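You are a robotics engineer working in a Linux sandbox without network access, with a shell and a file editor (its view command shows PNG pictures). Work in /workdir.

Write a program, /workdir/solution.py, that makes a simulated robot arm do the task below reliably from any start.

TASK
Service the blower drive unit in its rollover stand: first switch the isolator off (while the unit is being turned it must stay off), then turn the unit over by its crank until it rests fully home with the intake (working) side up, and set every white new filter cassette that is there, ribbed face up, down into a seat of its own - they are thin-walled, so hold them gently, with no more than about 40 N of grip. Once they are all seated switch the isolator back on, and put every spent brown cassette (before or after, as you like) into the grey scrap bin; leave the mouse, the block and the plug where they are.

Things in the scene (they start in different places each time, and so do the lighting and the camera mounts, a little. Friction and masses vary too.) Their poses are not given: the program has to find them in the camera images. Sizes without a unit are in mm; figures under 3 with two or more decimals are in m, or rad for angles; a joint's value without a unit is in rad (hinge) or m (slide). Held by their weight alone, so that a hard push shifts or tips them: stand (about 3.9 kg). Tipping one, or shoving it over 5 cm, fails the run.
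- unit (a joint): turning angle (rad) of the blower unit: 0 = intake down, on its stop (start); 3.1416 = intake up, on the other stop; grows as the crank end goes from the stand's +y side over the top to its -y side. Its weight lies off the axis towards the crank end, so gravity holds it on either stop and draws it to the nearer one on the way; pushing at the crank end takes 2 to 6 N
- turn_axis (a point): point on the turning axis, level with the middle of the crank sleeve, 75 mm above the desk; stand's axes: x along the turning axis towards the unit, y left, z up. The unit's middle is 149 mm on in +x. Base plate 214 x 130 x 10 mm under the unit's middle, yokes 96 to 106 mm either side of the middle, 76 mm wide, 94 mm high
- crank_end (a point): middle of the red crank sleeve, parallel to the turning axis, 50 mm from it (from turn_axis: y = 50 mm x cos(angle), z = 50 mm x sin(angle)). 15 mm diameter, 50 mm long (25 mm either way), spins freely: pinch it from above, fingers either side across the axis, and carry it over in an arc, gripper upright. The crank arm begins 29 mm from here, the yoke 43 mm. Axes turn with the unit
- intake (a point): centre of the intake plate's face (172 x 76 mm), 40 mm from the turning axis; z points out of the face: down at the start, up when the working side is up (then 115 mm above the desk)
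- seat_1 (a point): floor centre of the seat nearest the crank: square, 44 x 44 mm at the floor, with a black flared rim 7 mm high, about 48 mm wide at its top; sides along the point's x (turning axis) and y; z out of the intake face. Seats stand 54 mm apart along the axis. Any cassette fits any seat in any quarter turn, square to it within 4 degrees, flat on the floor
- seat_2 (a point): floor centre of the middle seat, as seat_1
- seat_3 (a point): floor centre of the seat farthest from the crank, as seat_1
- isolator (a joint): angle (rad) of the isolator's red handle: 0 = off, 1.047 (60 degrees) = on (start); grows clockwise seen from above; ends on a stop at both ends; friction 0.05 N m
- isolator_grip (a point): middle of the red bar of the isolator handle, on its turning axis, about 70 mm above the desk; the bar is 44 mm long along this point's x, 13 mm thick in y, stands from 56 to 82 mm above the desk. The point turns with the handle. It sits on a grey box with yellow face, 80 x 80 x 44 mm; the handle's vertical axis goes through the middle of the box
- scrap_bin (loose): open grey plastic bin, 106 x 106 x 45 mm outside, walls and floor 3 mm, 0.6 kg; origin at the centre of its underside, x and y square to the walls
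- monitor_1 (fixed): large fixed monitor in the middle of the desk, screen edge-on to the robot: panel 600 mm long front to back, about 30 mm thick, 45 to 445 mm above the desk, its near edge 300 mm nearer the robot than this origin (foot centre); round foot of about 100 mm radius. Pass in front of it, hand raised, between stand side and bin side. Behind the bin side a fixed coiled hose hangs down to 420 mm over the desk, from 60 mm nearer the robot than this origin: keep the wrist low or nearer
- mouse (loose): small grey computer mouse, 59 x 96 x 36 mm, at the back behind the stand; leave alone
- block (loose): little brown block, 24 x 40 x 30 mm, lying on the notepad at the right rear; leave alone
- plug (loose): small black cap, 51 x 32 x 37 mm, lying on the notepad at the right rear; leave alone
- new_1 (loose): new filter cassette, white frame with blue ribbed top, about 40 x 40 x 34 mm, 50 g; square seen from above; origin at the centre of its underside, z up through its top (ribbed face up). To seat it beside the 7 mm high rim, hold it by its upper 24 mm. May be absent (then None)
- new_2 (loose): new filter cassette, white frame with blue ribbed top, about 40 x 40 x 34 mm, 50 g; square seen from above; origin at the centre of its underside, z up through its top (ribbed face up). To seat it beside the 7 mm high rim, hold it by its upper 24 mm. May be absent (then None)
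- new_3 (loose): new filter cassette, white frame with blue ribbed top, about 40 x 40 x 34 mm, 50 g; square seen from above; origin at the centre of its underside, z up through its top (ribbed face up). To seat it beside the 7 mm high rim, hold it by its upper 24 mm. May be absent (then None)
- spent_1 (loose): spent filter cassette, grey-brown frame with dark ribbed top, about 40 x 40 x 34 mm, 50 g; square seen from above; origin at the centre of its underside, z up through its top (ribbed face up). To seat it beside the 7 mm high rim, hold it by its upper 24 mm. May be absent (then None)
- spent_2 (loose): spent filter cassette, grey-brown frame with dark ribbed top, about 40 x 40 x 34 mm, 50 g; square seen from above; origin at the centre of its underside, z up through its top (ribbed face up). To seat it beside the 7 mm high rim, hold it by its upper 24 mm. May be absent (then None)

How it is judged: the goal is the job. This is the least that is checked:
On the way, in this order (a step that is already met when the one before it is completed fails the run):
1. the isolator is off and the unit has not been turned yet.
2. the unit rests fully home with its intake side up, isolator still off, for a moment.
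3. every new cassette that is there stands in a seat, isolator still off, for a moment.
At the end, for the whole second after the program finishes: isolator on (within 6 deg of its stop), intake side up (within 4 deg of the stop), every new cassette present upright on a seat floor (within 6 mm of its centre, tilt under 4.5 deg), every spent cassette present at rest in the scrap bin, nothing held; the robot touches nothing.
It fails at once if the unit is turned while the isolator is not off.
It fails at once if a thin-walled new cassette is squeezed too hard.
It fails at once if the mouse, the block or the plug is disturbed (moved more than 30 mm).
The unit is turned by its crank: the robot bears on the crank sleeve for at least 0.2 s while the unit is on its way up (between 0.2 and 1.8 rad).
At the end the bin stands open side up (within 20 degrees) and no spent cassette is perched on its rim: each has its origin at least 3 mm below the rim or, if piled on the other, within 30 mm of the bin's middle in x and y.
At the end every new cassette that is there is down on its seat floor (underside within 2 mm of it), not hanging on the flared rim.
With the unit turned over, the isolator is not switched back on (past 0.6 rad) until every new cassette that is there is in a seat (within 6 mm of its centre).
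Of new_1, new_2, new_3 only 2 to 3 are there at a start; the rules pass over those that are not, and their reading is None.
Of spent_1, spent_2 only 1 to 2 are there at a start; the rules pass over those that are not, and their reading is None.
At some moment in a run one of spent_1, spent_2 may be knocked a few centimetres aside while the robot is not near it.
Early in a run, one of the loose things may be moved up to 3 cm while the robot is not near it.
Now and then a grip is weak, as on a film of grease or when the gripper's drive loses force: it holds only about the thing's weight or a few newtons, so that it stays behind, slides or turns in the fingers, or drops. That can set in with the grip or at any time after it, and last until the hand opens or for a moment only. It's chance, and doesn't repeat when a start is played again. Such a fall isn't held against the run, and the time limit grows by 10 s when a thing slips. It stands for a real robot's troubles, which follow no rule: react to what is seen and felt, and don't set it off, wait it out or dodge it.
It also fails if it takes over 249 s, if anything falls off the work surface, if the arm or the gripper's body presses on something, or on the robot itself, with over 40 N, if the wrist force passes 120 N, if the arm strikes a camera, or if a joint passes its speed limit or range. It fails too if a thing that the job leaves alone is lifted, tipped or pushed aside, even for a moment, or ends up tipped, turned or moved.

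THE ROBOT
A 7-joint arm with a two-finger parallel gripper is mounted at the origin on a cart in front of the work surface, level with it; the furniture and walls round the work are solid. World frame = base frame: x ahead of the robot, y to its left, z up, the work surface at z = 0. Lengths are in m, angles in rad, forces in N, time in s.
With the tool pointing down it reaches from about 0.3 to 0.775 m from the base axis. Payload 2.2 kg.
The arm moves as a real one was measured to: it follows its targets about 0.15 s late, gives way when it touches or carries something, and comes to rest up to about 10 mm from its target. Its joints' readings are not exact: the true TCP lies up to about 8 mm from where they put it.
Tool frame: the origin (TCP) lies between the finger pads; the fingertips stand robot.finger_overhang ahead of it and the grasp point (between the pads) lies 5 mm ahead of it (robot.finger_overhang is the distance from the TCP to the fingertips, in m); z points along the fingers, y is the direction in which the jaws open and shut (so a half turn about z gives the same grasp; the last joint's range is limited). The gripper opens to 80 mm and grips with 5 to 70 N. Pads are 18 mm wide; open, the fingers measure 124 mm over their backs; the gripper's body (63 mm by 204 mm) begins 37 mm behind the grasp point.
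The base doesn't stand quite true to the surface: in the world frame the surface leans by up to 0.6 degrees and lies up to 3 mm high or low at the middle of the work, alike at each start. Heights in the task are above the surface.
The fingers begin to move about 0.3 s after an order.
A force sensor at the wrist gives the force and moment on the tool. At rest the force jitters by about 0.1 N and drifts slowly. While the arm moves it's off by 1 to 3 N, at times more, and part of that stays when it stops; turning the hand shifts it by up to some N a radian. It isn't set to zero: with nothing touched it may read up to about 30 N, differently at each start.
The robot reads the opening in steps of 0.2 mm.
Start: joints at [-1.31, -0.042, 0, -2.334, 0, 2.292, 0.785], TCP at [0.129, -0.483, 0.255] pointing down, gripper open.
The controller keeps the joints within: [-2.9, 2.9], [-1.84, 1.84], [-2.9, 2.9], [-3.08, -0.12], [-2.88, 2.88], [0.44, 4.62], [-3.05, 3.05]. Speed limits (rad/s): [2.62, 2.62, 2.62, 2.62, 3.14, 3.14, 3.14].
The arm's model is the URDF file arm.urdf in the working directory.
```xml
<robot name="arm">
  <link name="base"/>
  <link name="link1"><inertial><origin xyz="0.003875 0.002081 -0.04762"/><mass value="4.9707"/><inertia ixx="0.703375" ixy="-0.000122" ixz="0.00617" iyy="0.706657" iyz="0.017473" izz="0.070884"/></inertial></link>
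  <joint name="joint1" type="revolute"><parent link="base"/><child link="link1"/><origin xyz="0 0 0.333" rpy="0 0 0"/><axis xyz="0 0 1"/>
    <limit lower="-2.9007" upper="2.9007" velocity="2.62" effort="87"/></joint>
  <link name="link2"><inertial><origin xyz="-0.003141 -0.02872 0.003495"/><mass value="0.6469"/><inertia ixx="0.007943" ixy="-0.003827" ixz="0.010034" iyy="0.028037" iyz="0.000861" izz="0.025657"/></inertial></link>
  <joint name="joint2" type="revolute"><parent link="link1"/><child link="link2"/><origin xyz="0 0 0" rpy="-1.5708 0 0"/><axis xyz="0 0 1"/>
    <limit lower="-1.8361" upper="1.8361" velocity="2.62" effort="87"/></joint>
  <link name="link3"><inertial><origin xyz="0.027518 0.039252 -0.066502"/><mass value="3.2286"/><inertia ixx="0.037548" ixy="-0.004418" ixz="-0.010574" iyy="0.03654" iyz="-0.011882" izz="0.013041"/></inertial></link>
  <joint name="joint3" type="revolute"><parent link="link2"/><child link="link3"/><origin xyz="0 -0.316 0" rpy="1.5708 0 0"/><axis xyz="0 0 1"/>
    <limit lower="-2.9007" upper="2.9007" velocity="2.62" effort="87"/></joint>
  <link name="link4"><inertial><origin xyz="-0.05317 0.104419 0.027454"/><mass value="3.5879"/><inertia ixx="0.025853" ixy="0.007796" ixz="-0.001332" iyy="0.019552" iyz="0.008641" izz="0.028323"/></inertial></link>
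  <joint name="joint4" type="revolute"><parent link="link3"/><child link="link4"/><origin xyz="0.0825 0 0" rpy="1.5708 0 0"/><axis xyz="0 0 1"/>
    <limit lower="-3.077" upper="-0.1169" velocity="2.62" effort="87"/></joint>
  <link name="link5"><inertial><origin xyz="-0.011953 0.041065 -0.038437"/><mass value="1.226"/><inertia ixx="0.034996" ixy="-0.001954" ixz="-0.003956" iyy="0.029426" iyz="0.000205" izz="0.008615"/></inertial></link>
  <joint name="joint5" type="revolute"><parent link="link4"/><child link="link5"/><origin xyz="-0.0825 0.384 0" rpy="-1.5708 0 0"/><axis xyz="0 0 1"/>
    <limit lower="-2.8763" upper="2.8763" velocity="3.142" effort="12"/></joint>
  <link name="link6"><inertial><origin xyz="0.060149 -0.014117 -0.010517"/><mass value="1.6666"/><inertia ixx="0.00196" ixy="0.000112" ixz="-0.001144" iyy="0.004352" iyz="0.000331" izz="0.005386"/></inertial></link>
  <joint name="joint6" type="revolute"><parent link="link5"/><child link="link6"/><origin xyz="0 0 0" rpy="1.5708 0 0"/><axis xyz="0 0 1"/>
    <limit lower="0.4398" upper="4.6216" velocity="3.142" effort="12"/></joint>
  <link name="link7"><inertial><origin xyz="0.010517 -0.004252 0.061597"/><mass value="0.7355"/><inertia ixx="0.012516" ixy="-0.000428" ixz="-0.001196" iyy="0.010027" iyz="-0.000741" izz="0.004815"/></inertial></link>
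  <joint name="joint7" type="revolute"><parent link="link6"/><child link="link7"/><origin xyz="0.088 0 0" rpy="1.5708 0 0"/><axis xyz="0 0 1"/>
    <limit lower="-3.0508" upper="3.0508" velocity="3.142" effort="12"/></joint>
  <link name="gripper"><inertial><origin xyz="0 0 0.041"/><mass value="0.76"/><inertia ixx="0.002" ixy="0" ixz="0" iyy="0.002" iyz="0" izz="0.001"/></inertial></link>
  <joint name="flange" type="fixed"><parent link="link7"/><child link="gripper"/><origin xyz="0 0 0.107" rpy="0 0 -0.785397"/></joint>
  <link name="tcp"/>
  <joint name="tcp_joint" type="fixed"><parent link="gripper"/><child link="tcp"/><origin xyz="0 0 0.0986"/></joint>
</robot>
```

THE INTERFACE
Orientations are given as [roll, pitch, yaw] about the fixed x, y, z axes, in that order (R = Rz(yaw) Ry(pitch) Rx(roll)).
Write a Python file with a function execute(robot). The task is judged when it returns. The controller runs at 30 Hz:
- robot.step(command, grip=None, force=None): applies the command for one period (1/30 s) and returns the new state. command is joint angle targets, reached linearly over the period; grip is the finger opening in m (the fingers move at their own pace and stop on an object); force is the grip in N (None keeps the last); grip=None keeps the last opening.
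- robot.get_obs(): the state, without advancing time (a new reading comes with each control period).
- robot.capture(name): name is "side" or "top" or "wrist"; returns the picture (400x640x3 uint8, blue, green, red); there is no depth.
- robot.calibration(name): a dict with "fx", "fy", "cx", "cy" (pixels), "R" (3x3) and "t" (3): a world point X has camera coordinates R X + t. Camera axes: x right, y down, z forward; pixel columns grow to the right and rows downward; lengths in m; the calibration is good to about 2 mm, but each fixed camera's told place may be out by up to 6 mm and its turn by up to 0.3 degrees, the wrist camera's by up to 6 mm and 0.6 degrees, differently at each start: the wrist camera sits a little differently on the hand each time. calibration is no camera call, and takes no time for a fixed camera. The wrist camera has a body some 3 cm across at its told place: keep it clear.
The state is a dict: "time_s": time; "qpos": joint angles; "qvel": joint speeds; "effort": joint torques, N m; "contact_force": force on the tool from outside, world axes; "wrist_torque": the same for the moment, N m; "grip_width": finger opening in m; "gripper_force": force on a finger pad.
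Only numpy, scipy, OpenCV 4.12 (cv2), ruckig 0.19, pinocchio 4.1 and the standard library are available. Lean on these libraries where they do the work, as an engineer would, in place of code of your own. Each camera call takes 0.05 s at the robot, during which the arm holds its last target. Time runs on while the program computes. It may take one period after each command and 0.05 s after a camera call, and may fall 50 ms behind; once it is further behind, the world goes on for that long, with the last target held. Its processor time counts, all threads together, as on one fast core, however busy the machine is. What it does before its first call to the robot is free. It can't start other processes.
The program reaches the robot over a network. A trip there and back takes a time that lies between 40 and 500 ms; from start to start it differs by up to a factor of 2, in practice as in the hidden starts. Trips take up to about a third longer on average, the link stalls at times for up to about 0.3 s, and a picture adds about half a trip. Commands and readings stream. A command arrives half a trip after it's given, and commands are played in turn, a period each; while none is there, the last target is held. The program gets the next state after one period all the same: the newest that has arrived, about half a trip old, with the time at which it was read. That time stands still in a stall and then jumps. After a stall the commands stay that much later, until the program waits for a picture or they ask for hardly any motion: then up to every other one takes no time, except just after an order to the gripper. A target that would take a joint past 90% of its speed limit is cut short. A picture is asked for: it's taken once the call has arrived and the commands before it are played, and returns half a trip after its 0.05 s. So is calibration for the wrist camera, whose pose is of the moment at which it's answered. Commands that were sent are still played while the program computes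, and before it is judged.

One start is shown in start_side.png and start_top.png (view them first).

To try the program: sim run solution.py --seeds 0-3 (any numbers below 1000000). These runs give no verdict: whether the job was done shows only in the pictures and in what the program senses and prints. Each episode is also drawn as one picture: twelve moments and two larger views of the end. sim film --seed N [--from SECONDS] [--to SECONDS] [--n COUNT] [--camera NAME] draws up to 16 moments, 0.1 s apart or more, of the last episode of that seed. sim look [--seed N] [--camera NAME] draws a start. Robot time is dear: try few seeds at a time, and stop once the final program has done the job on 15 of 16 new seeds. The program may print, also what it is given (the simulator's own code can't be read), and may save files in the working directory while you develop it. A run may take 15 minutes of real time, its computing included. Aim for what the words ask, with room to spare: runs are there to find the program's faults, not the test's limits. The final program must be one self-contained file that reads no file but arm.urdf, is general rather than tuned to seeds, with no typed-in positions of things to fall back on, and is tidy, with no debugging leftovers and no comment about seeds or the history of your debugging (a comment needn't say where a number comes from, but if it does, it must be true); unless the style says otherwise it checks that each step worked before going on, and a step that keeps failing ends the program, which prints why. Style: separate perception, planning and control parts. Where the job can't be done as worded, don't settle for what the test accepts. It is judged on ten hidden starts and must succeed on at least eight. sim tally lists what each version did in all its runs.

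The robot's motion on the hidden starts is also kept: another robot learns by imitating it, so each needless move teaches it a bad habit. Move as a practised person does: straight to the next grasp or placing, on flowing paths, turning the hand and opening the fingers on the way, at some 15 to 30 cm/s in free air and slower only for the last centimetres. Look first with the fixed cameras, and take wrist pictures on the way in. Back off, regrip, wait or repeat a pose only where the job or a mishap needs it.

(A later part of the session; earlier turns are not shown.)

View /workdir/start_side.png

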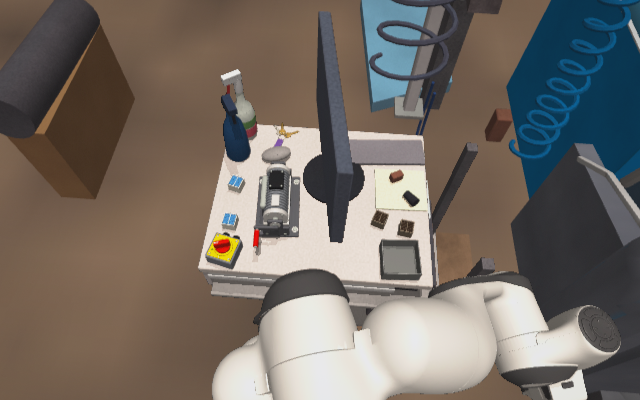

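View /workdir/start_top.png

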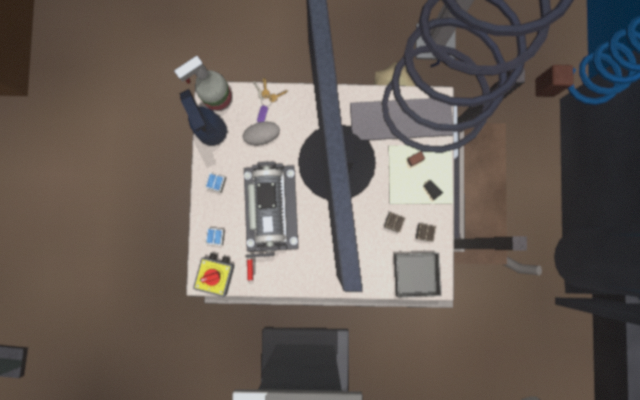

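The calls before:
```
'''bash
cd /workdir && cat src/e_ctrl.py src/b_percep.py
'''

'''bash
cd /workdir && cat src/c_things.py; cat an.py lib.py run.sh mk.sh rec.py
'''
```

```text


# --------------------------------------------------------------------- control

class Arm:
    """Streams joint targets that make the compliant arm keep to a path.

    The arm's servo is a spring and damper on the joints and on the flange. Each target is set
    off from the path by as much as that spring must stretch to drive the motion and overcome
    the joints' friction; a slow integrator takes up what remains.
    """
    JOINT_SPRING = np.diag([40.0, 30, 50, 25, 35, 25, 10])
    JOINT_DAMPER = np.diag([4.0, 6, 5, 5, 3, 2, 1])
    FLANGE_SPRING = np.diag([750.0, 750, 750, 15, 15, 15])
    FLANGE_DAMPER = np.diag([37.0, 37, 37, 2, 2, 2])
    FRICTION = np.array([1.0, 1.35, 0.75, 0.66, 0.85, 0.82, 0.36])
    OFFSET = np.array([0.0, -1.0, 0.0, 0.7, -0.1, 0.18, 0.0])
    ROTOR_INERTIA = 0.07
    TOP_SPEED = 0.75 * np.array([2.62, 2.62, 2.62, 2.62, 3.14, 3.14, 3.14])

    def __init__(self, robot, kin):
        self.robot, self.kin = robot, kin
        self.obs = robot.get_obs()
        self.q = np.array(self.obs["qpos"])
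        self.recent = deque([self.q, self.q], maxlen=18)
        self.hand = kin.hand_pose(self.q)
        self.heading = np.zeros(7)  # the way each joint last moved, -1 to 1
        self.trim = np.zeros(7)
        self.order = (None, None)
        self.force_zero = self.tool_force()

    @property
    def opening(self):
        return self.obs["grip_width"]

    def actual(self):
        return self.kin.hand_pose(self.obs["qpos"])

    def tool_force(self):
        return self.kin.tcp(self.obs["qpos"]).rotation.T @ self.obs["contact_force"]

    def felt(self):
        """Force on the tool, in its own axes, since the hand was last free."""
        return self.tool_force() - self.force_zero

    def grip(self, opening, force=None):
        self.order = (float(opening), force)

    def tracking_error(self, spring):
        """From the measured joints to the nearest point of the recent path, however late they are."""
        path = np.array(self.recent)
        steps = np.diff(path, axis=0)
        gaps = self.obs["qpos"] - path[:-1]
        pulls = steps @ spring
        shares = np.clip(np.sum(gaps * pulls, axis=1) / (np.sum(steps * pulls, axis=1) + 1e-12), 0, 1)
        errors = shares[:, None] * steps - gaps
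        return errors[np.argmin(np.sum(errors @ spring * errors, axis=1))]

    def tick(self, q, velocity, acceleration, free):
        jac = self.kin.jacobian(q, self.kin.flange_frame)
        spring = self.JOINT_SPRING + jac.T @ self.FLANGE_SPRING @ jac
        damper = self.JOINT_DAMPER + jac.T @ self.FLANGE_DAMPER @ jac
        inertia = pin.crba(self.kin.model, self.kin.data, q) + self.ROTOR_INERTIA * np.eye(7)
        self.heading = np.clip(self.heading + np.clip((q - self.q) / 0.001, -0.6, 0.6), -1, 1)
        if free:
            gain = 2.0 / (1 + (np.linalg.norm(jac[:3] @ self.obs["qvel"]) / 0.08) ** 2)  # when slow
            change = gain * spring @ self.tracking_error(spring) - 0.5 * self.trim
            self.trim = np.clip(self.trim + DT * change, -self.FRICTION, self.FRICTION)
            self.force_zero = self.force_zero + np.clip(0.15 * self.felt(), -0.4, 0.4)
        torque = damper @ velocity + inertia @ acceleration + self.FRICTION * self.heading + self.OFFSET + self.trim
        self.obs = self.robot.step(q + np.linalg.solve(spring, torque), *self.order)
        self.order = (None, None)
        self.q = q
        self.recent.append(q)

    def joint_path(self, path):
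        """Joint angles for each tick, slowed down if a joint would have to race."""
        joints = [self.q]
        for hand in path:
            q = self.kin.solve(hand, joints[-1])
            if q is None or np.any(q < JOINT_LOWER) or np.any(q > JOINT_UPPER):
                raise StepFailed("a pose on the way is out of the arm's reach")
            joints.append(q)
        joints = np.array(joints)
        haste = np.max(np.abs(np.diff(joints, axis=0)) / DT / self.TOP_SPEED)
        if haste > 1:
            joints = resample(joints, np.linspace(0, len(path), int(len(path) * haste) + 2))
        return joints

    def play(self, joints, free, watch=None):
        """Returns the index at which watch(ticks left) asked to stop, or None."""
        velocities = np.gradient(np.vstack([joints, joints[-1:]]), DT, axis=0)
        accelerations = np.gradient(velocities, DT, axis=0)
        for i in range(1, len(joints)):
            self.tick(joints[i], velocities[i], accelerations[i], free)
            if watch and watch(len(joints) - 1 - i):
                return i
        return None

    def follow(self, path, free=True, until=None, closing=None, limit=25.0):
        """Runs along a path; brakes and returns False once until() holds.

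        closing: a grip force; the fingers are told to shut so that they start as the hand arrives.
        """
        def watch(ticks_left):
            if closing and ticks_left == 7:
                self.grip(0.0, closing)
            return np.linalg.norm(self.felt()) > limit or (until is not None and until())

        joints = self.joint_path(path)
        stop = self.play(joints, free, watch)
        bumped = stop is not None and np.linalg.norm(self.felt()) > limit
        if bumped:
            self.play(np.linspace(self.q, self.obs["qpos"], 6), False)
        elif stop is not None:
            self.play(resample(joints, stop + np.r_[0, np.cumsum(np.linspace(1, 0, 8)[1:])]), free)
        self.hand = self.kin.hand_pose(self.q)
        if bumped:
            raise Bumped("the hand met something on its way")
        return stop is None

    def wait(self, seconds, until=None, free=False):
        for _ in range(round(seconds / DT)):
            if until is not None and until():
                return True
            self.tick(self.q, np.zeros(7), np.zeros(7), free)
        return False

    def wait_for_grip(self):
        """Waits until the closing fingers have stopped; returns their opening."""
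        widths = deque([np.inf] * 4, maxlen=4)

        def stopped():
            widths.append(self.opening)
            return self.opening < 0.002 or (widths[0] - widths[-1] < 0.0005 and self.obs["gripper_force"] > 3)

        self.wait(1.5, stopped)
        return self.opening

    def release(self, opening):
        """Opens the fingers and waits until they have let go."""
        held = self.opening
        self.grip(opening)
        if not self.wait(2.0, lambda: self.opening > min(held + 0.003, opening - 0.002)):
            raise StepFailed("the fingers do not open")


def resample(rows, indices):
    return np.column_stack([np.interp(indices, np.arange(len(rows)), column) for column in rows.T])


class Cameras:
    def __init__(self, robot, arm):
        self.robot, self.arm = robot, arm
        self.lenses = {name: robot.calibration(name) for name in ("top", "side", "wrist")}
        told = arm.kin.tcp(robot.get_obs()["qpos"]).inverse() * camera_placement(self.lenses["wrist"])
        self.mount = calibrate_mount(robot.capture("wrist"), self.lenses["wrist"], told, arm.opening)

    def fixed(self, name):
        return View(self.robot.capture(name), self.lenses[name], camera_placement(self.lenses[name]))

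    def wrist(self):
        self.arm.wait(2 * DT)
        image = self.robot.capture("wrist")
        self.arm.obs = self.robot.get_obs()
        return View(image, self.lenses["wrist"], self.arm.kin.tcp(self.arm.obs["qpos"]) * self.mount)


# ------------------------------------------------------------------ perception

class View:
    """A picture and the pose of the camera that took it."""

    def __init__(self, image, lens, placement):
        self.image = image
        self.matrix = np.array([[lens["fx"], 0, lens["cx"]], [0, lens["fy"], lens["cy"]], [0, 0, 1]])
        self.origin = placement.translation.copy()
        self.rotation = placement.rotation.copy()
        self.move(np.zeros(3))

    def move(self, shift):
        self.origin = self.origin + shift
        self.projection = self.matrix @ np.c_[self.rotation.T, -self.rotation.T @ self.origin]

    def project(self, points):
        pixels = points @ self.projection[:, :3].T + self.projection[:, 3]
        return pixels[..., :2] / pixels[..., 2:]

    def sample(self, picture, pixels):
        """Values of a picture at pixels (n, m, 2); NaN outside it."""
        return cv2.remap(picture, pixels.astype(np.float32), None, cv2.INTER_LINEAR,
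                         borderMode=cv2.BORDER_CONSTANT, borderValue=(np.nan,) * 4)

    def shows(self, points):
        pixels = self.project(points)
        return np.all((pixels >= 0) & (pixels < self.image.shape[1::-1]), axis=-1)

    def above(self, points):
        """The same view without the rows from the points' downwards."""
        cropped = copy.copy(self)
        cropped.image = self.image[:max(20, int(self.project(points)[:, 1].min()) - 3)]
        return cropped

    def slide(self, point, z):
        """The point moved along its line of sight to height z."""
        return self.origin + (point - self.origin) * (z - self.origin[2]) / (point[2] - self.origin[2])

    def lift(self, pixels, z):
        """The points at height z that are seen at the pixels (n, 2)."""
        rays = np.c_[pixels, np.ones(len(pixels))] @ (self.rotation @ np.linalg.inv(self.matrix)).T
        return self.origin + rays * (z - self.origin[2]) / rays[:, 2:]


def camera_placement(calibration):
    return pin.SE3(np.array(calibration["R"], float), np.array(calibration["t"], float)).inverse()


@dataclass
class Blob:
    pose: np.ndarray  # yaw along the long side
    length: float
    width: float
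    area: float


class Plan:
    """A view resampled onto a level plane: columns run along x, rows along y."""

    def __init__(self, view, centre, reach, cell):
        self.cell = cell
        self.corner = np.array([centre[0] - reach, centre[1] - reach, centre[2]])
        grid = np.array([[cell, 0, self.corner[0]], [0, cell, self.corner[1]], [0, 0, centre[2]], [0, 0, 1]])
        size = int(2 * reach / cell)
        self.image = cv2.warpPerspective(view.image, view.projection @ grid, (size, size),
                                         flags=cv2.INTER_LINEAR | cv2.WARP_INVERSE_MAP)

    def point(self, column, row):
        return self.corner + [column * self.cell, row * self.cell, 0]

    def disc(self, diameter):
        return cv2.getStructuringElement(cv2.MORPH_ELLIPSE, (int(diameter / self.cell) | 1,) * 2)

    def blobs(self, mask, bridge=0.0, trim=0.0):
        """Bounding rectangles of a mask's patches, gaps bridged and thin parts trimmed off."""
        mask = cv2.morphologyEx(mask.astype(np.uint8), cv2.MORPH_CLOSE, self.disc(bridge))
        mask = cv2.morphologyEx(mask, cv2.MORPH_OPEN, self.disc(trim))
        found = []
        for outline in cv2.findContours(mask, cv2.RETR_EXTERNAL, cv2.CHAIN_APPROX_SIMPLE)[0]:
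            area = cv2.contourArea(outline) * self.cell ** 2
            if area > 0.006 ** 2:
                centre, (a, b), angle = cv2.minAreaRect(outline)
                yaw = wrap(np.radians(angle if a >= b else angle + 90), np.pi)
                found.append(Blob(np.r_[self.point(*centre), yaw], (max(a, b) + 1) * self.cell,
                                  (min(a, b) + 1) * self.cell, area))
        return found


# Colour measures. They are ratios, so that they hold in light and in shadow.

def channels(image):
    return cv2.split(image.astype(np.float32) + 4)


def yellowness(image):
    b, g, r = channels(image)
    return (np.minimum(r, g) - b) / np.maximum(np.maximum(r, g), b)


def redness(image):
    b, g, r = channels(image)
    return (r - np.maximum(g, b)) / np.maximum(r, 40)


def blueness(image):
    b, g, r = channels(image)
    return (b - r) / np.maximum(b, 60)


def skyness(image):
    """High for the ribs' sky blue, low for slate and navy."""
    b, g, r = channels(image)
    return (np.minimum(b, g) - r) / np.maximum(b, 60)


def brownness(image):
    b, g, r = channels(image)
    return (r - b) / np.maximum(r, 30)


def darkness(image):
    return -np.log(cv2.cvtColor(image, cv2.COLOR_BGR2GRAY).astype(np.float32) + 20)


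def edges(*segments, spacing):
    """Points (n, 3) and directions (n, 3) along segments; seen from above, the inside is on their left."""
    points, directions = [], []
    for start, end in np.array(segments, float):
        length = np.linalg.norm(end - start)
        count = max(2, int(length / spacing))
        points.append(np.linspace(start, end, count + 2)[1:-1])
        directions.append(np.tile((end - start) / length, (count, 1)))
    return np.vstack(points), np.vstack(directions)


def rectangle(length, width, z=0.0, x=0.0):
    """The four sides of a level rectangle, anticlockwise."""
    corners = [(x + i * length / 2, j * width / 2, z) for i, j in ((1, -1), (1, 1), (-1, 1), (-1, -1))]
    return list(zip(corners, corners[1:] + corners[:1]))


KNOWN_HEIGHT = (0.03, 0.03, 1e-5, 0.5)
FREE_HEIGHT = (0.03, 0.03, 0.03, 0.5)
FREE_TILT = FREE_HEIGHT + (0.3, 0.3)


def fit_edges(view, parts, pose, reaches, slack=KNOWN_HEIGHT):
    """Move a pose until a model's edges lie on the picture's.

    parts: (edges, measure, contrast); across its edges the measure drops by the contrast or more, outwards.
    reaches: how far to search in each round (pixels); slack: how far the given pose is trusted.
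    Returns the pose and, for each part, the share of its points that lie on an edge.
    """
    points, directions = (np.vstack(rows) for rows in zip(*[part[0] for part in parts]))
    owner = np.repeat(np.arange(len(parts)), [len(part[0][0]) for part in parts])
    contrast = np.array([part[2] for part in parts])[owner]
    prior, pose, slack = np.array(pose, float), np.array(pose, float), np.array(slack)
    rows = np.arange(len(points))
    for reach in reaches:
        pixels = view.project(to_world(pose, points))
        along = view.project(to_world(pose, points + 0.001 * directions)) - pixels
        outward = np.c_[-along[:, 1], along[:, 0]] / np.linalg.norm(along, axis=1, keepdims=True)
        offsets = np.arange(-reach - 1.5, reach + 1.6, 0.5)
        probes = pixels[:, None] + offsets[:, None] * outward[:, None]
        profile = np.vstack([view.sample(part[1], probes[owner == i]) for i, part in enumerate(parts)])
        drop, offsets = np.nan_to_num(profile[:, :-4] - profile[:, 4:]), offsets[2:-2]
        best = 1 + np.argmax((drop * (1 - 0.3 * np.abs(offsets) / reach))[:, 1:-1], axis=1)
        around = np.maximum(drop[rows[:, None], best[:, None] + [-1, 0, 1]], 1e-6) ** 2
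        found = offsets[best] + 0.5 * (around[:, 2] - around[:, 0]) / around.sum(axis=1)
        targets, seen = pixels + found[:, None] * outward, drop[rows, best] > contrast
        if seen.sum() < 6:
            return prior, np.zeros(len(parts))
        softness = max(0.7, reach / 4)

        def misses(trial):
            return np.sum((view.project(to_world(trial, points)) - targets) * outward, axis=1)

        def residuals(trial):
            miss = misses(trial)[seen] / softness
            return np.concatenate([softness * np.sign(miss) * np.sqrt(2 * np.log1p(miss ** 2 / 2)),
                                   (trial - prior) / slack])

        pose = least_squares(residuals, pose, x_scale=[1e-3, 1e-3, 1e-3, 2e-2, 5e-2, 5e-2][:len(pose)], max_nfev=7).x
    on_edge = seen & (np.abs(misses(pose)) < 1.5)
    return pose, np.bincount(owner, on_edge) / np.bincount(owner)


def nearest(poses, point):
    return min(poses, key=lambda pose: flat_distance(pose, point), default=None)


def required(value, what):
    if value is None:
        raise StepFailed(f"cannot see {what}")
    return value


def calibrate_mount(image, lens, mount, opening):
    """The wrist camera's place on the hand, shifted so that the open pads are seen where they are."""
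    view = View(image, lens, mount)
    grey = cv2.cvtColor(image, cv2.COLOR_BGR2GRAY)
    corners = [PAD_CORNER + [0, side * opening / 2, 0] for side in (-1, 1)]
    pixels = []
    for side, corner in zip((-1, 1), corners):
        column, row = view.project(corner).astype(int)
        left, top = column + side * 25 - 60, row - 45
        window = grey[top:, left:left + 120][:, ::-side]  # the pad's inner edge faces right
        pad = (window < 0.62 * np.median(window[:10])).astype(np.uint8)
        count, labels, stats, _ = cv2.connectedComponentsWithStats(cv2.morphologyEx(pad, cv2.MORPH_OPEN, None))
        if count < 2 or stats[1:, cv2.CC_STAT_AREA].max() < 400:
            raise StepFailed("cannot see the finger pads")
        pad = labels == 1 + np.argmax(stats[1:, cv2.CC_STAT_AREA])
        first = np.argmax(pad.sum(axis=1) > 20)
        inner = np.mean(pad.shape[1] - np.argmax(pad[first + 5:first + 12, ::-1], axis=1)) - 0.5
        tip = np.mean(np.argmax(pad[:, int(inner) - 29:int(inner) - 7], axis=0)) - 0.5
        pixels.append([left + (inner if side < 0 else pad.shape[1] - 1 - inner), top + tip])

    def corrected(change):
        return pin.SE3(mount.rotation @ turn_z(change[3]), mount.translation + change[:3])

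    change = least_squares(lambda c: (View(image, lens, corrected(c)).project(np.array(corners)) - pixels).ravel(),
                           np.zeros(4)).x
    if np.linalg.norm(change[:3]) > 0.015 or abs(change[3]) > 0.04:
        raise StepFailed("the wrist camera is not where it is said to be")
    return corrected(change)
```

```text


# Finding the things. `near` narrows the search to a close look round a known place.

@dataclass
class Desk:
    outline: np.ndarray  # corners (4, 2)
    height: float = 0.0  # as the arm reckons it

    def mask(self, plan):
        corners = np.round((self.outline - plan.corner[:2]) / plan.cell).astype(np.int32)
        return cv2.fillConvexPoly(np.zeros(plan.image.shape[:2], np.uint8), corners, 1) > 0


def plan_of(view, z, near=None, reach=0.09):
    if near is None:
        return Plan(view, (0.55, 0.0, z), 0.42, 0.002)  # all that is in reach ahead of the robot
    return Plan(view, (near[0], near[1], z), reach, reach / 150)


def balanced(plan, desk):
    """The plan's picture scaled so that the bare desk is a neutral grey of 200."""
    pixels = plan.image[desk.mask(plan)][::7]
    grey = pixels.sum(axis=1)
    if len(grey) == 0 or grey.max() == 0:
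        return plan.image
    white = np.median(pixels[grey >= np.percentile(grey, 65)], axis=0)
    return cv2.transform(plan.image, np.diag(200 / np.maximum(white, 1)))


def find_desk(view):
    plan = Plan(view, (0.78, 0.0, 0.0), 0.5, 0.004)
    grey = cv2.cvtColor(plan.image, cv2.COLOR_BGR2GRAY)
    pale = cv2.morphologyEx(np.uint8(grey > 0.8 * np.percentile(grey, 90)), cv2.MORPH_OPEN, plan.disc(0.024))
    parts = [outline for outline in cv2.findContours(pale, cv2.RETR_EXTERNAL, cv2.CHAIN_APPROX_SIMPLE)[0]
             if cv2.contourArea(outline) * plan.cell ** 2 > 0.01]
    if not parts:
        raise StepFailed("cannot see the desk")
    return Desk(plan.corner[:2] + plan.cell * cv2.boxPoints(cv2.minAreaRect(np.vstack(parts))))


def find_isolator(view, near=None):
    """The middle of the yellow face; yaw modulo a quarter turn. A close look measures its height too."""
    plan = plan_of(view, FACE_HEIGHT if near is None else near[2], near)
    faces = [b for b in plan.blobs(yellowness(plan.image) > 0.35, bridge=0.006)
             if 0.05 < b.width and b.length < 0.095]
    face = required(max(faces, key=lambda b: b.area, default=None), "the isolator")
    if near is None:
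        return face.pose
    outline = edges(*rectangle(FACE_SIDE, FACE_SIDE), spacing=0.003)
    pose, (support,) = fit_edges(view, [(outline, yellowness(view.image), 0.15)], face.pose, (12, 4, 2), FREE_HEIGHT)
    return required(pose if support > 0.5 else None, "the isolator's face")


def handle_direction(view, face):
    """Which way the white pointer on the isolator's bar shows."""
    angles = np.radians(np.arange(0, 360, 1.0))
    radii = np.linspace(0.011, 0.019, 5)
    ring = np.stack([np.outer(np.cos(angles), radii), np.outer(np.sin(angles), radii),
                     np.full((360, 5), BAR_TOP - FACE_HEIGHT)], axis=-1)
    b, _, r = cv2.split(view.sample(view.image.astype(np.float32), view.project(face[:3] + ring)))
    white = np.nan_to_num(b / np.maximum(r, 30)).clip(0, 1).mean(axis=1)
    score = white - (np.roll(white, 20) + np.roll(white, -20)) / 2
    score = np.convolve(np.r_[score[-4:], score, score[:4]], np.ones(9) / 9, "valid")
    return required(angles[np.argmax(score)] if score.max() > 0.1 else None, "the isolator's pointer")


def find_sleeve(view, z, near=None):
    plan = plan_of(view, z, near, 0.11)
    sleeves = [b for b in plan.blobs(redness(plan.image) > 0.42, bridge=0.003)
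               if 0.036 < b.length < 0.072 and 0.009 < b.width < 0.023]
    return required(max(sleeves, key=lambda b: b.area, default=None), "the crank sleeve").pose


def find_stand(view):
    """The turning axis level with the crank sleeve, for a unit on its first stop."""
    sleeve = find_sleeve(view, AXIS_HEIGHT)
    plate_sides = edges(*rectangle(0.214, 0.130, 0.010 - AXIS_HEIGHT, UNIT_MIDDLE)[1::2], spacing=0.005)
    parts = [(plate_sides, darkness(view.image), 0.1)]
    fits = [fit_edges(view, parts, shifted(sleeve + [0, 0, 0, turn], [0, -CRANK_RADIUS, 0]), (5, 2),
                      (1e-4, 0.01, 1e-5, 0.2)) for turn in (-0.08, 0.0, 0.08)]
    fitted, (support,) = max(fits, key=lambda fit: fit[1][0])
    if support < 0.4:
        raise StepFailed("cannot see the stand's base plate")
    return shifted(np.r_[sleeve[:3], fitted[3]], [0, -CRANK_RADIUS, 0])


def find_monitor(view):
    """The point on the desk under the panel's near edge; yaw runs along the panel."""
    plan = plan_of(view, MONITOR_TOP)
    grey = cv2.cvtColor(plan.image, cv2.COLOR_BGR2GRAY)
    slate = cv2.GaussianBlur(blueness(plan.image), None, 1.5)
    panels = [b for b in plan.blobs((slate > 0.11) & (grey > 50) & (grey < 160), trim=0.016)
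              if b.length > 0.3 and b.width < 0.08]
    panel = required(max(panels, key=lambda b: b.length, default=None), "the monitor")
    pose = np.r_[to_world(panel.pose, [-panel.length / 2, 0, 0])[:2], 0.0, panel.pose[3]]
    seen_from = to_local(pose, view.origin)[1]
    left_z = MONITOR_BOTTOM if seen_from > 0.015 else MONITOR_TOP
    right_z = MONITOR_BOTTOM if seen_from < -0.015 else MONITOR_TOP
    outline = edges([(0.18, 0.015, left_z), (0.01, 0.015, left_z)],
                    [(0.01, -0.015, right_z), (0.17, -0.015, right_z)],
                    [(0, 0.012, MONITOR_TOP), (0, -0.012, MONITOR_TOP)], spacing=0.004)
    pose, (support,) = fit_edges(view, [(outline, darkness(view.image), 0.1)], pose, (8, 3))
    return required(pose if support > 0.4 else None, "the monitor")


def box_outline(view, pose, side, height, spacing):
    """The level edges of an upright square box that bound it in this view."""
    eye = to_local(pose, view.origin)
    facing = np.array([eye[0], eye[1], -eye[0], -eye[1]]) > side / 2
    return edges(*[rectangle(side, side, 0.0 if faces else height)[i] for i, faces in enumerate(facing)],
                 spacing=spacing)


def find_bin(view, near):
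    """Matches the bin's dark walls with a square frame, then fits its outline."""
    plan = Plan(view, (near[0], near[1], BIN_HEIGHT), 0.2, 0.0025)
    dark = darkness(plan.image)
    x, y = np.meshgrid(*[np.arange(-32, 33) * plan.cell] * 2)
    best = (-1.0, None)
    for yaw in np.radians(np.arange(-45, 45, 6)):
        ring = np.abs(np.dstack([x, y]) @ turn_z(yaw)[:2, :2]).max(axis=2) - BIN_SIDE / 2
        walls = np.abs(ring + 0.003) < 0.004
        beside = (np.abs(ring - 0.007) < 0.004) + 0.5 * (np.abs(ring + 0.018) < 0.004)
        match = cv2.filter2D(dark, -1, np.float32(walls / walls.sum() - beside / beside.sum()))
        _, score, _, pixel = cv2.minMaxLoc(match)
        if score > best[0]:
            best = (score, np.r_[plan.point(*pixel)[:2], 0.0, yaw])
    return fit_bin(view, required(best[1] if best[0] > 0.12 else None, "the scrap bin"), (3, 3))


def fit_bin(view, pose, reaches):
    outline = box_outline(view, pose, BIN_SIDE, BIN_HEIGHT, 0.004)
    measure = darkness(view.image) - brownness(view.image)  # it may stand out against the brown floor
    pose, (support,) = fit_edges(view, [(outline, measure, 0.08)], pose, reaches, (0.01, 0.01, 1e-5, 0.1))
    return required(pose if support > 0.3 else None, "the scrap bin")


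def find_new(view, desk):
    plan = plan_of(view, CASSETTE_HEIGHT)
    image = balanced(plan, desk)
    blue = (skyness(image) > 0.1) & (image[..., 0] > 90) & desk.mask(plan)
    return [b.pose * [1, 1, 0, 1] for b in plan.blobs(blue, bridge=0.008, trim=0.008)
            if 0.024 < b.width and b.length < 0.05]


def brown_mask(plan, desk, least_in_shade=0.07):
    image = cv2.GaussianBlur(balanced(plan, desk), None, 1.0)
    grey = cv2.cvtColor(image, cv2.COLOR_BGR2GRAY)
    least = np.where(grey < 85, least_in_shade, 0.07)
    return (brownness(image) > least) & (grey < 150) & (redness(image) < 0.25) & (yellowness(image) < 0.35)


def find_spent(view, desk):
    """From afar: squarish brown patches of a cassette's size."""
    plan = plan_of(view, CASSETTE_HEIGHT)
    found = []
    for blob in plan.blobs(brown_mask(plan, desk) & desk.mask(plan), bridge=0.004, trim=0.016):
        if 0.031 < blob.width and blob.length < 0.062 and blob.length < 1.45 * blob.width:
            found.append(blob.pose * [1, 1, 0, 1])
        elif 0.031 < blob.width and 0.075 < blob.length < 0.125 and blob.area < 0.0055:  # two that touch
            found += [shifted(blob.pose * [1, 1, 0, 1], [end * (blob.length / 2 - 0.024), 0, 0]) for end in (-1, 1)]
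    return found


PANELS = edges(*[side for x in (-0.009, 0.009) for side in rectangle(0.016, BLUE_SIDE, CASSETTE_HEIGHT, x)],
               spacing=0.002)


def find_spent_tops(view, desk, near):
    """Close up: upright spent cassettes, told by the two dark panels in their paler frames."""
    plan = Plan(view, (near[0], near[1], desk.height + CASSETTE_HEIGHT), 0.18, 0.0012)
    brown = cv2.morphologyEx(np.uint8(brown_mask(plan, desk, 0.01)), cv2.MORPH_CLOSE, plan.disc(0.006))
    rows, columns = np.nonzero(cv2.erode(brown, plan.disc(0.028)) & desk.mask(plan))
    middles = np.c_[columns, rows][(rows + columns) % 2 == 0][:4000]
    if len(middles) == 0:
        return []
    # Contrast between the panels and the bar, and between the panels and the frame, at each place and yaw.
    dark, yaws = darkness(plan.image), np.radians(np.arange(0, 180, 7.5))
    along = (-0.012, -0.004, 0.004, 0.012)
    marks = [[(x, y) for x in (-0.0045, 0.0045) for y in along], [(0, y) for y in along],
             *[[p for end in (-r, r) for t in along for p in ((end, t), (t, end))] for r in (0.0148, 0.0187)]]
    scores = []
    for yaw in yaws:
        level = [view.sample(dark, middles[:, None] + np.array(m) @ turn_z(yaw)[:2, :2].T / plan.cell).mean(axis=1)
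                 for m in marks]
        scores.append(np.nan_to_num(np.minimum(level[0] - level[1], level[2] - level[3])))
    scores, parts, tops = np.array(scores), [(PANELS, darkness(view.image), 0.1)], []
    for _ in range(6):
        turn, index = np.unravel_index(np.argmax(scores), scores.shape)
        if scores[turn, index] < 0.13:
            break
        place = plan.point(*middles[index])[:2]
        pose, (support,) = max((fit_edges(view, parts, np.r_[place, desk.height, yaws[turn] + quarter], (4, 2),
                                          (0.01, 0.01, 0.001, 0.2)) for quarter in (0, np.pi / 2)),
                               key=lambda fit: fit[1][0])
        if support > 0.65:
            tops.append(pose)
        scores[:, np.linalg.norm(middles - middles[index], axis=1) * plan.cell < (0.033 if support > 0.65 else 0.004)] = 0
    return tops


def find_brown_boxes(view, desk, near):
    """Close up: whatever is brown and has a cassette's outline, as one lying on its side has."""
    plan = Plan(view, (near[0], near[1], desk.height + CASSETTE_HEIGHT), 0.18, 0.0012)
    measure = cv2.GaussianBlur(brownness(view.image), None, 1.0) + 0.2 * darkness(view.image)
    found = []
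    for blob in plan.blobs(brown_mask(plan, desk, 0.04) & desk.mask(plan), bridge=0.008, trim=0.016):
        if 0.03 < blob.width and blob.length < 0.068:
            guess = np.r_[blob.pose[:2], desk.height, blob.pose[3]]
            outline = box_outline(view, guess, 0.038, 0.038, 0.003)
            found.append(fit_edges(view, [(outline, measure, 0.05)], guess, (16, 8, 3))[0])
    return found


def find_bystanders(view, desk, known):
    """Dark or coloured things on the desk that are none of the known ones."""
    plan = plan_of(view, 0.03)
    image = balanced(plan, desk)
    marked = ((cv2.cvtColor(image, cv2.COLOR_BGR2GRAY) < 80) | (redness(image) > 0.28)) & desk.mask(plan)
    return [b for b in plan.blobs(marked, trim=0.016)
            if b.length < 0.2 and all(flat_distance(b.pose, point) > radius for point, radius in known)]


def seat_centres(seats):
    """The three floor centres, nearest the crank first; `seats` is the pose of the middle one."""
    return [shifted(seats, [i * SEAT_PITCH, 0, 0]) for i in (-1, 0, 1)]


def find_seats(view, expected, empty, height_slack):
    """Fits the empty seats: across the axis by their black rims, along it by the bars in their floors."""
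    middles = [(i - 1) * SEAT_PITCH for i in empty]
    dark = darkness(view.image)
    solid = cv2.morphologyEx(dark, cv2.MORPH_CLOSE, np.ones((9, 9), np.uint8))
    rims = edges(*[side for x in middles for side in rectangle(0.044, 0.0534, RIM_HEIGHT, x)[1::2]], spacing=0.003)
    pose, _ = fit_edges(view, [(rims, solid, 0.25)], expected, (30, 4), (1e-4, 0.03, height_slack / 3, 0.02))

    floor = [(k * 0.006, 1) for k in range(-3, 4)] + [(k * 0.006 + 0.003, -1) for k in range(-3, 3)]
    floor += [(end * x, sign) for end in (-1, 1) for x, sign in ((0.0204, -1), (0.0225, 1))] * 2
    rim = [(end * x, sign) for end in (-1, 1) for x, sign in ((0.019, -1), (0.021, -1), (0.0255, 1), (0.027, 1))]
    marks = np.array([(middle + x, y, z, sign) for middle in middles for row, ys, z in
                      ((floor, (-0.015, 0, 0.015), 0), (rim, (-0.025, 0.025) * 2, RIM_HEIGHT / 2))
                      for x, sign in row for y in ys])
    shifts = np.array(list(itertools.product(np.arange(-0.009, 0.009, 0.0004), [0],
                                             np.linspace(-height_slack, height_slack, 5))))
    pale = np.clip(cv2.blur(dark, (15, 15)) - dark, -0.35, 0.35)
    scores = np.nan_to_num(view.sample(pale, view.project(to_world(pose, marks[:, :3] + shifts[:, None])))) @ marks[:, 3]
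    pose = shifted(pose, shifts[np.argmax(scores * (1 - 0.1 * np.abs(shifts[:, 0]) / 0.006))])

    borders = np.r_[-0.022, np.repeat(np.arange(-3, 4) * 0.006, 2) + np.tile([-0.00075, 0.00075], 7), 0.022]
    slots = edges(*[side for x in middles for low, high in borders.reshape(-1, 2)
                    for side in rectangle(high - low, 0.044, 0, x + (low + high) / 2)[::2]], spacing=0.01)
    pose, supports = fit_edges(view, [(rims, dark, 0.2), (slots, dark, 0.2)], pose, (3, 1.5), (0.03, 0.03, height_slack / 2, 0.02))
    visible = [view.shows(to_world(pose, part[0])).mean() for part in (rims, slots)]
    return required(pose if np.all(supports > 0.4 * np.array(visible)) else None, "the seats")


BLUE_FIELD = edges(*rectangle(BLUE_SIDE, BLUE_SIDE, CASSETTE_HEIGHT), spacing=0.0025)


def find_tops(view):
    """New cassettes whose ribbed faces show in full in a close view: poses with tilts."""
    blue = skyness(view.image)
    mask = cv2.morphologyEx(np.uint8((blue > 0.13) & (view.image[..., 0] > 60)), cv2.MORPH_CLOSE,
                            np.ones((11, 11), np.uint8))
    tops = []
    for outline in cv2.findContours(mask, cv2.RETR_EXTERNAL, cv2.CHAIN_APPROX_SIMPLE)[0]:
        if cv2.contourArea(outline) < 1000 or outline.min() < 1 or np.any(outline + 2 > mask.shape[::-1]):
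            continue
        z = view.origin[2] - 0.2
        centre, sides, angle = cv2.minAreaRect(np.float32(view.lift(outline[:, 0], z)[:, :2]))
        if min(sides) < 0.75 * max(sides):
            continue
        top = view.slide(np.r_[centre, z], view.origin[2] - 0.2 * BLUE_SIDE / np.mean(sides))
        pose, (support,) = fit_edges(view, [(BLUE_FIELD, blue, 0.08)],
                                     np.r_[top - CASSETTE_HEIGHT * UP, np.radians(angle), 0, 0], (6, 2), FREE_TILT)
        if support > 0.65:
            tops.append(pose)
    return tops


def is_seated(cassette, seat):
    offset = to_local(seat, to_world(cassette, CASSETTE_HEIGHT * UP)) - CASSETTE_HEIGHT * UP
    return (np.abs(offset[:2]).max() < 0.005 and offset[2] < 0.0045 and np.hypot(*cassette[4:]) < 0.1
            and abs(wrap(cassette[3] - seat[3], np.pi / 2)) < 0.12)


def find_held(view, expected):
    """The cassette in the fingers, +x towards the camera: the near end of its ribbed face, and the
    lower edge of its white front against the dark seats."""
    half, back = BLUE_SIDE / 2, BLUE_SIDE / 2 - 0.014
    corners = [(x, y, CASSETTE_HEIGHT) for x, y in ((back, -half), (half, -half), (half, half), (back, half))]
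    blue = (edges(*zip(corners, corners[1:]), spacing=0.001), skyness(view.image), 0.08)
    pose, _ = fit_edges(view, [blue], expected, (45, 15, 4), (0.02, 0.02, 0.02, 0.05, 0.03, 0.01))
    pale = cv2.morphologyEx(-darkness(view.image), cv2.MORPH_OPEN, np.ones((9, 9), np.uint8))
    foot = (edges([(0.0184, -0.017, 0), (0.0184, 0.017, 0)], spacing=0.001), pale, 0.25)
    pose, supports = fit_edges(view, [blue, foot], pose, (24, 6, 2), (0.02, 0.02, 0.02, 0.1, 0.1, 0.1))
    return required(pose if supports[0] > 0.55 else None, "the cassette in the fingers")


def crank_angle(view, axis):
    """How far the unit is turned, from where its sleeve is seen."""
    angles = np.linspace(0, np.pi, 64)
    places = to_world(axis, CRANK_RADIUS * np.c_[0 * angles, np.cos(angles), np.sin(angles)])
    level = axis[2] + CRANK_RADIUS / 2
    seen = find_sleeve(view, level, axis)
    return angles[np.argmin([abs(to_local(axis, view.slide(place, level))[1] - to_local(axis, seen[:3])[1])
                             for place in places])]
import sys
from u import *
def load(tag): return pickle.load(open(f'data/{tag}.pkl','rb'))
def sheet(r,f,sel=None,cols=3):
    ims=[]
    for i,p in enumerate(r['pics']):
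        if sel is None or i in sel:
            im=p[1].copy(); cv2.putText(im,'%d %s t=%.1f'%(i,p[0],p[2]['time_s']),(5,15),0,.5,(0,255,0),1); ims.append(im)
    ims+=[ims[0]*0]*(-len(ims)%cols)
    cv2.imwrite(f,np.vstack([np.hstack(ims[i:i+cols]) for i in range(0,len(ims),cols)]))
def trace(r,f,t0=0,t1=1e9):
    log=r['log']; R=np.array([l[3][0] for l in log]); M=np.array([l[1]['qpos'] for l in log]); t=np.array([l[1]['time_s'] for l in log])
    TR=np.array([fk(q) for q in R]); TM=np.array([fk(q) for q in M]); E=[]
    for i in range(len(R)):
        w=R[max(0,i-18):i+1]
        if len(w)<2: E.append(np.zeros(6)); continue
        st=np.diff(w,axis=0); g=M[i]-w[:-1]; s=np.clip((g*st).sum(1)/((st**2).sum(1)+1e-12),0,1); c=w[:-1]+s[:,None]*st; T=fk(c[np.argmin(((c-M[i])**2).sum(1))])
        E.append(np.r_[(TM[i][:3,3]-T[:3,3])*1000,np.degrees(pin.log3(TM[i][:3,:3]@T[:3,:3].T))])
    E=np.array(E); F=np.array([TM[i][:3,:3].T@l[1]['contact_force']-l[3][2] for i,l in enumerate(log)])
    k=(t>=t0)&(t<=t1); sp=np.array([np.linalg.norm(pin.computeFrameJacobian(m,D,l[1]['qpos'],fid,pin.LOCAL_WORLD_ALIGNED)[:3]@l[1]['qvel']) for l in log])
    plot([(n,t[k],np.array(y)[k]) for n,y in [('pos',TM[:,:3,3]),('speed',sp),('ep mm',E[:,:3].clip(-8,8)),('er deg',E[:,3:].clip(-3,3)),('trim',[l[3][1] for l in log]),('felt',F),('grip mm,N',[[l[1]['grip_width']*1000,l[1]['gripper_force']] for l in log])]],f,H=200)
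if __name__=='__main__':
    r=load(sys.argv[1]); sel=eval(sys.argv[2]) if len(sys.argv)>2 else None
    sheet(r,'pics/a.png',sel); trace(r,'pics/b.png',*map(float,sys.argv[3:]))
import pickle,time,glob,os
exec(''.join(open(f).read() for f in sorted(glob.glob('src/[a-f]_*.py'))))
np.set_printoptions(precision=4,suppress=True,linewidth=200)
kin=Kinematics()
def tr(fn,*a):
    try: return str(np.array(fn(*a))).replace('\n','')
    except StepFailed as e: return str(e)
def views(tag):
    r=pickle.load(open(f'data/{tag}.pkl','rb')); p=r['pics'][0]; c=r['cal']['wrist']
    mount=calibrate_mount(p[1],c,kin.tcp(p[2]['qpos']).inverse()*camera_placement(c),p[2]['grip_width'])
    return r,mount,[View(p[1],r['cal'][p[0]],kin.tcp(p[2]['qpos'])*mount if p[0]=='wrist' else camera_placement(r['cal'][p[0]])) for p in r['pics']]
def draw(im,v,pose,model,col=(0,255,0),s=1):
    for p in v.project(to_world(pose,model[0])): cv2.circle(im,(int((p[0]+.5)*s),int((p[1]+.5)*s)),1,col,-1)
#!/bin/bash
# usage: run.sh file seeds tag
sim run $1 --seeds $2 > out_$3.txt 2>&1; cat out_$3.txt
python - <<P
import re,os
s=None
for l in open('out_$3.txt'):
    m=re.match(r'seed (\d+):',l)
    if m: s=m.group(1)
    m=re.search(r'REC (\S+)',l)
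    if m: os.rename(m.group(1),'data/$3_%s.pkl'%s)
P
cat src/[a-f]_*.py | grep -v '# DEBUG$' > solution.py; cat src/[a-f]_*.py rec.py > dev.py


# ---- development recorder
import pickle as _pk, time as _tm, traceback as _tb
_execute=execute
class _Rec:
    def __init__(s,r): s.r=r; s.log=[]; s.pics=[]; s.cal={}; s.finger_overhang=r.finger_overhang; s.calls=[]; s.ref=None
    def get_obs(s): o=s.r.get_obs(); s.calls.append(('obs',o)); return o
    def calibration(s,n): c=s.r.calibration(n); s.cal[n]=c; return c
    def capture(s,n):
        im=s.r.capture(n); o=s.r.get_obs(); s.pics.append((n,im,o,len(s.log))); return im
    def step(s,c,grip=None,force=None):
        o=s.r.step(c,grip,force); s.log.append((np.array(c),o,grip,s.ref)); s.calls.append(('step',o)); return o
_tick=Arm.tick
def _t(self,q,*a,**k):
    self.robot.ref=(q.copy(),self.trim.copy(),self.force_zero.copy(),a[2] if len(a)>2 else None); return _tick(self,q,*a,**k)
Arm.tick=_t
def execute(robot):
    r=_Rec(robot)
    try: _execute(r)
    except Exception: print(_tb.format_exc())
    f='data/run%d.pkl'%(_tm.time_ns()%10**12); print('REC',f)
    _pk.dump(dict(log=r.log,pics=r.pics,cal=r.cal,calls=r.calls),open(f,'wb'))
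```

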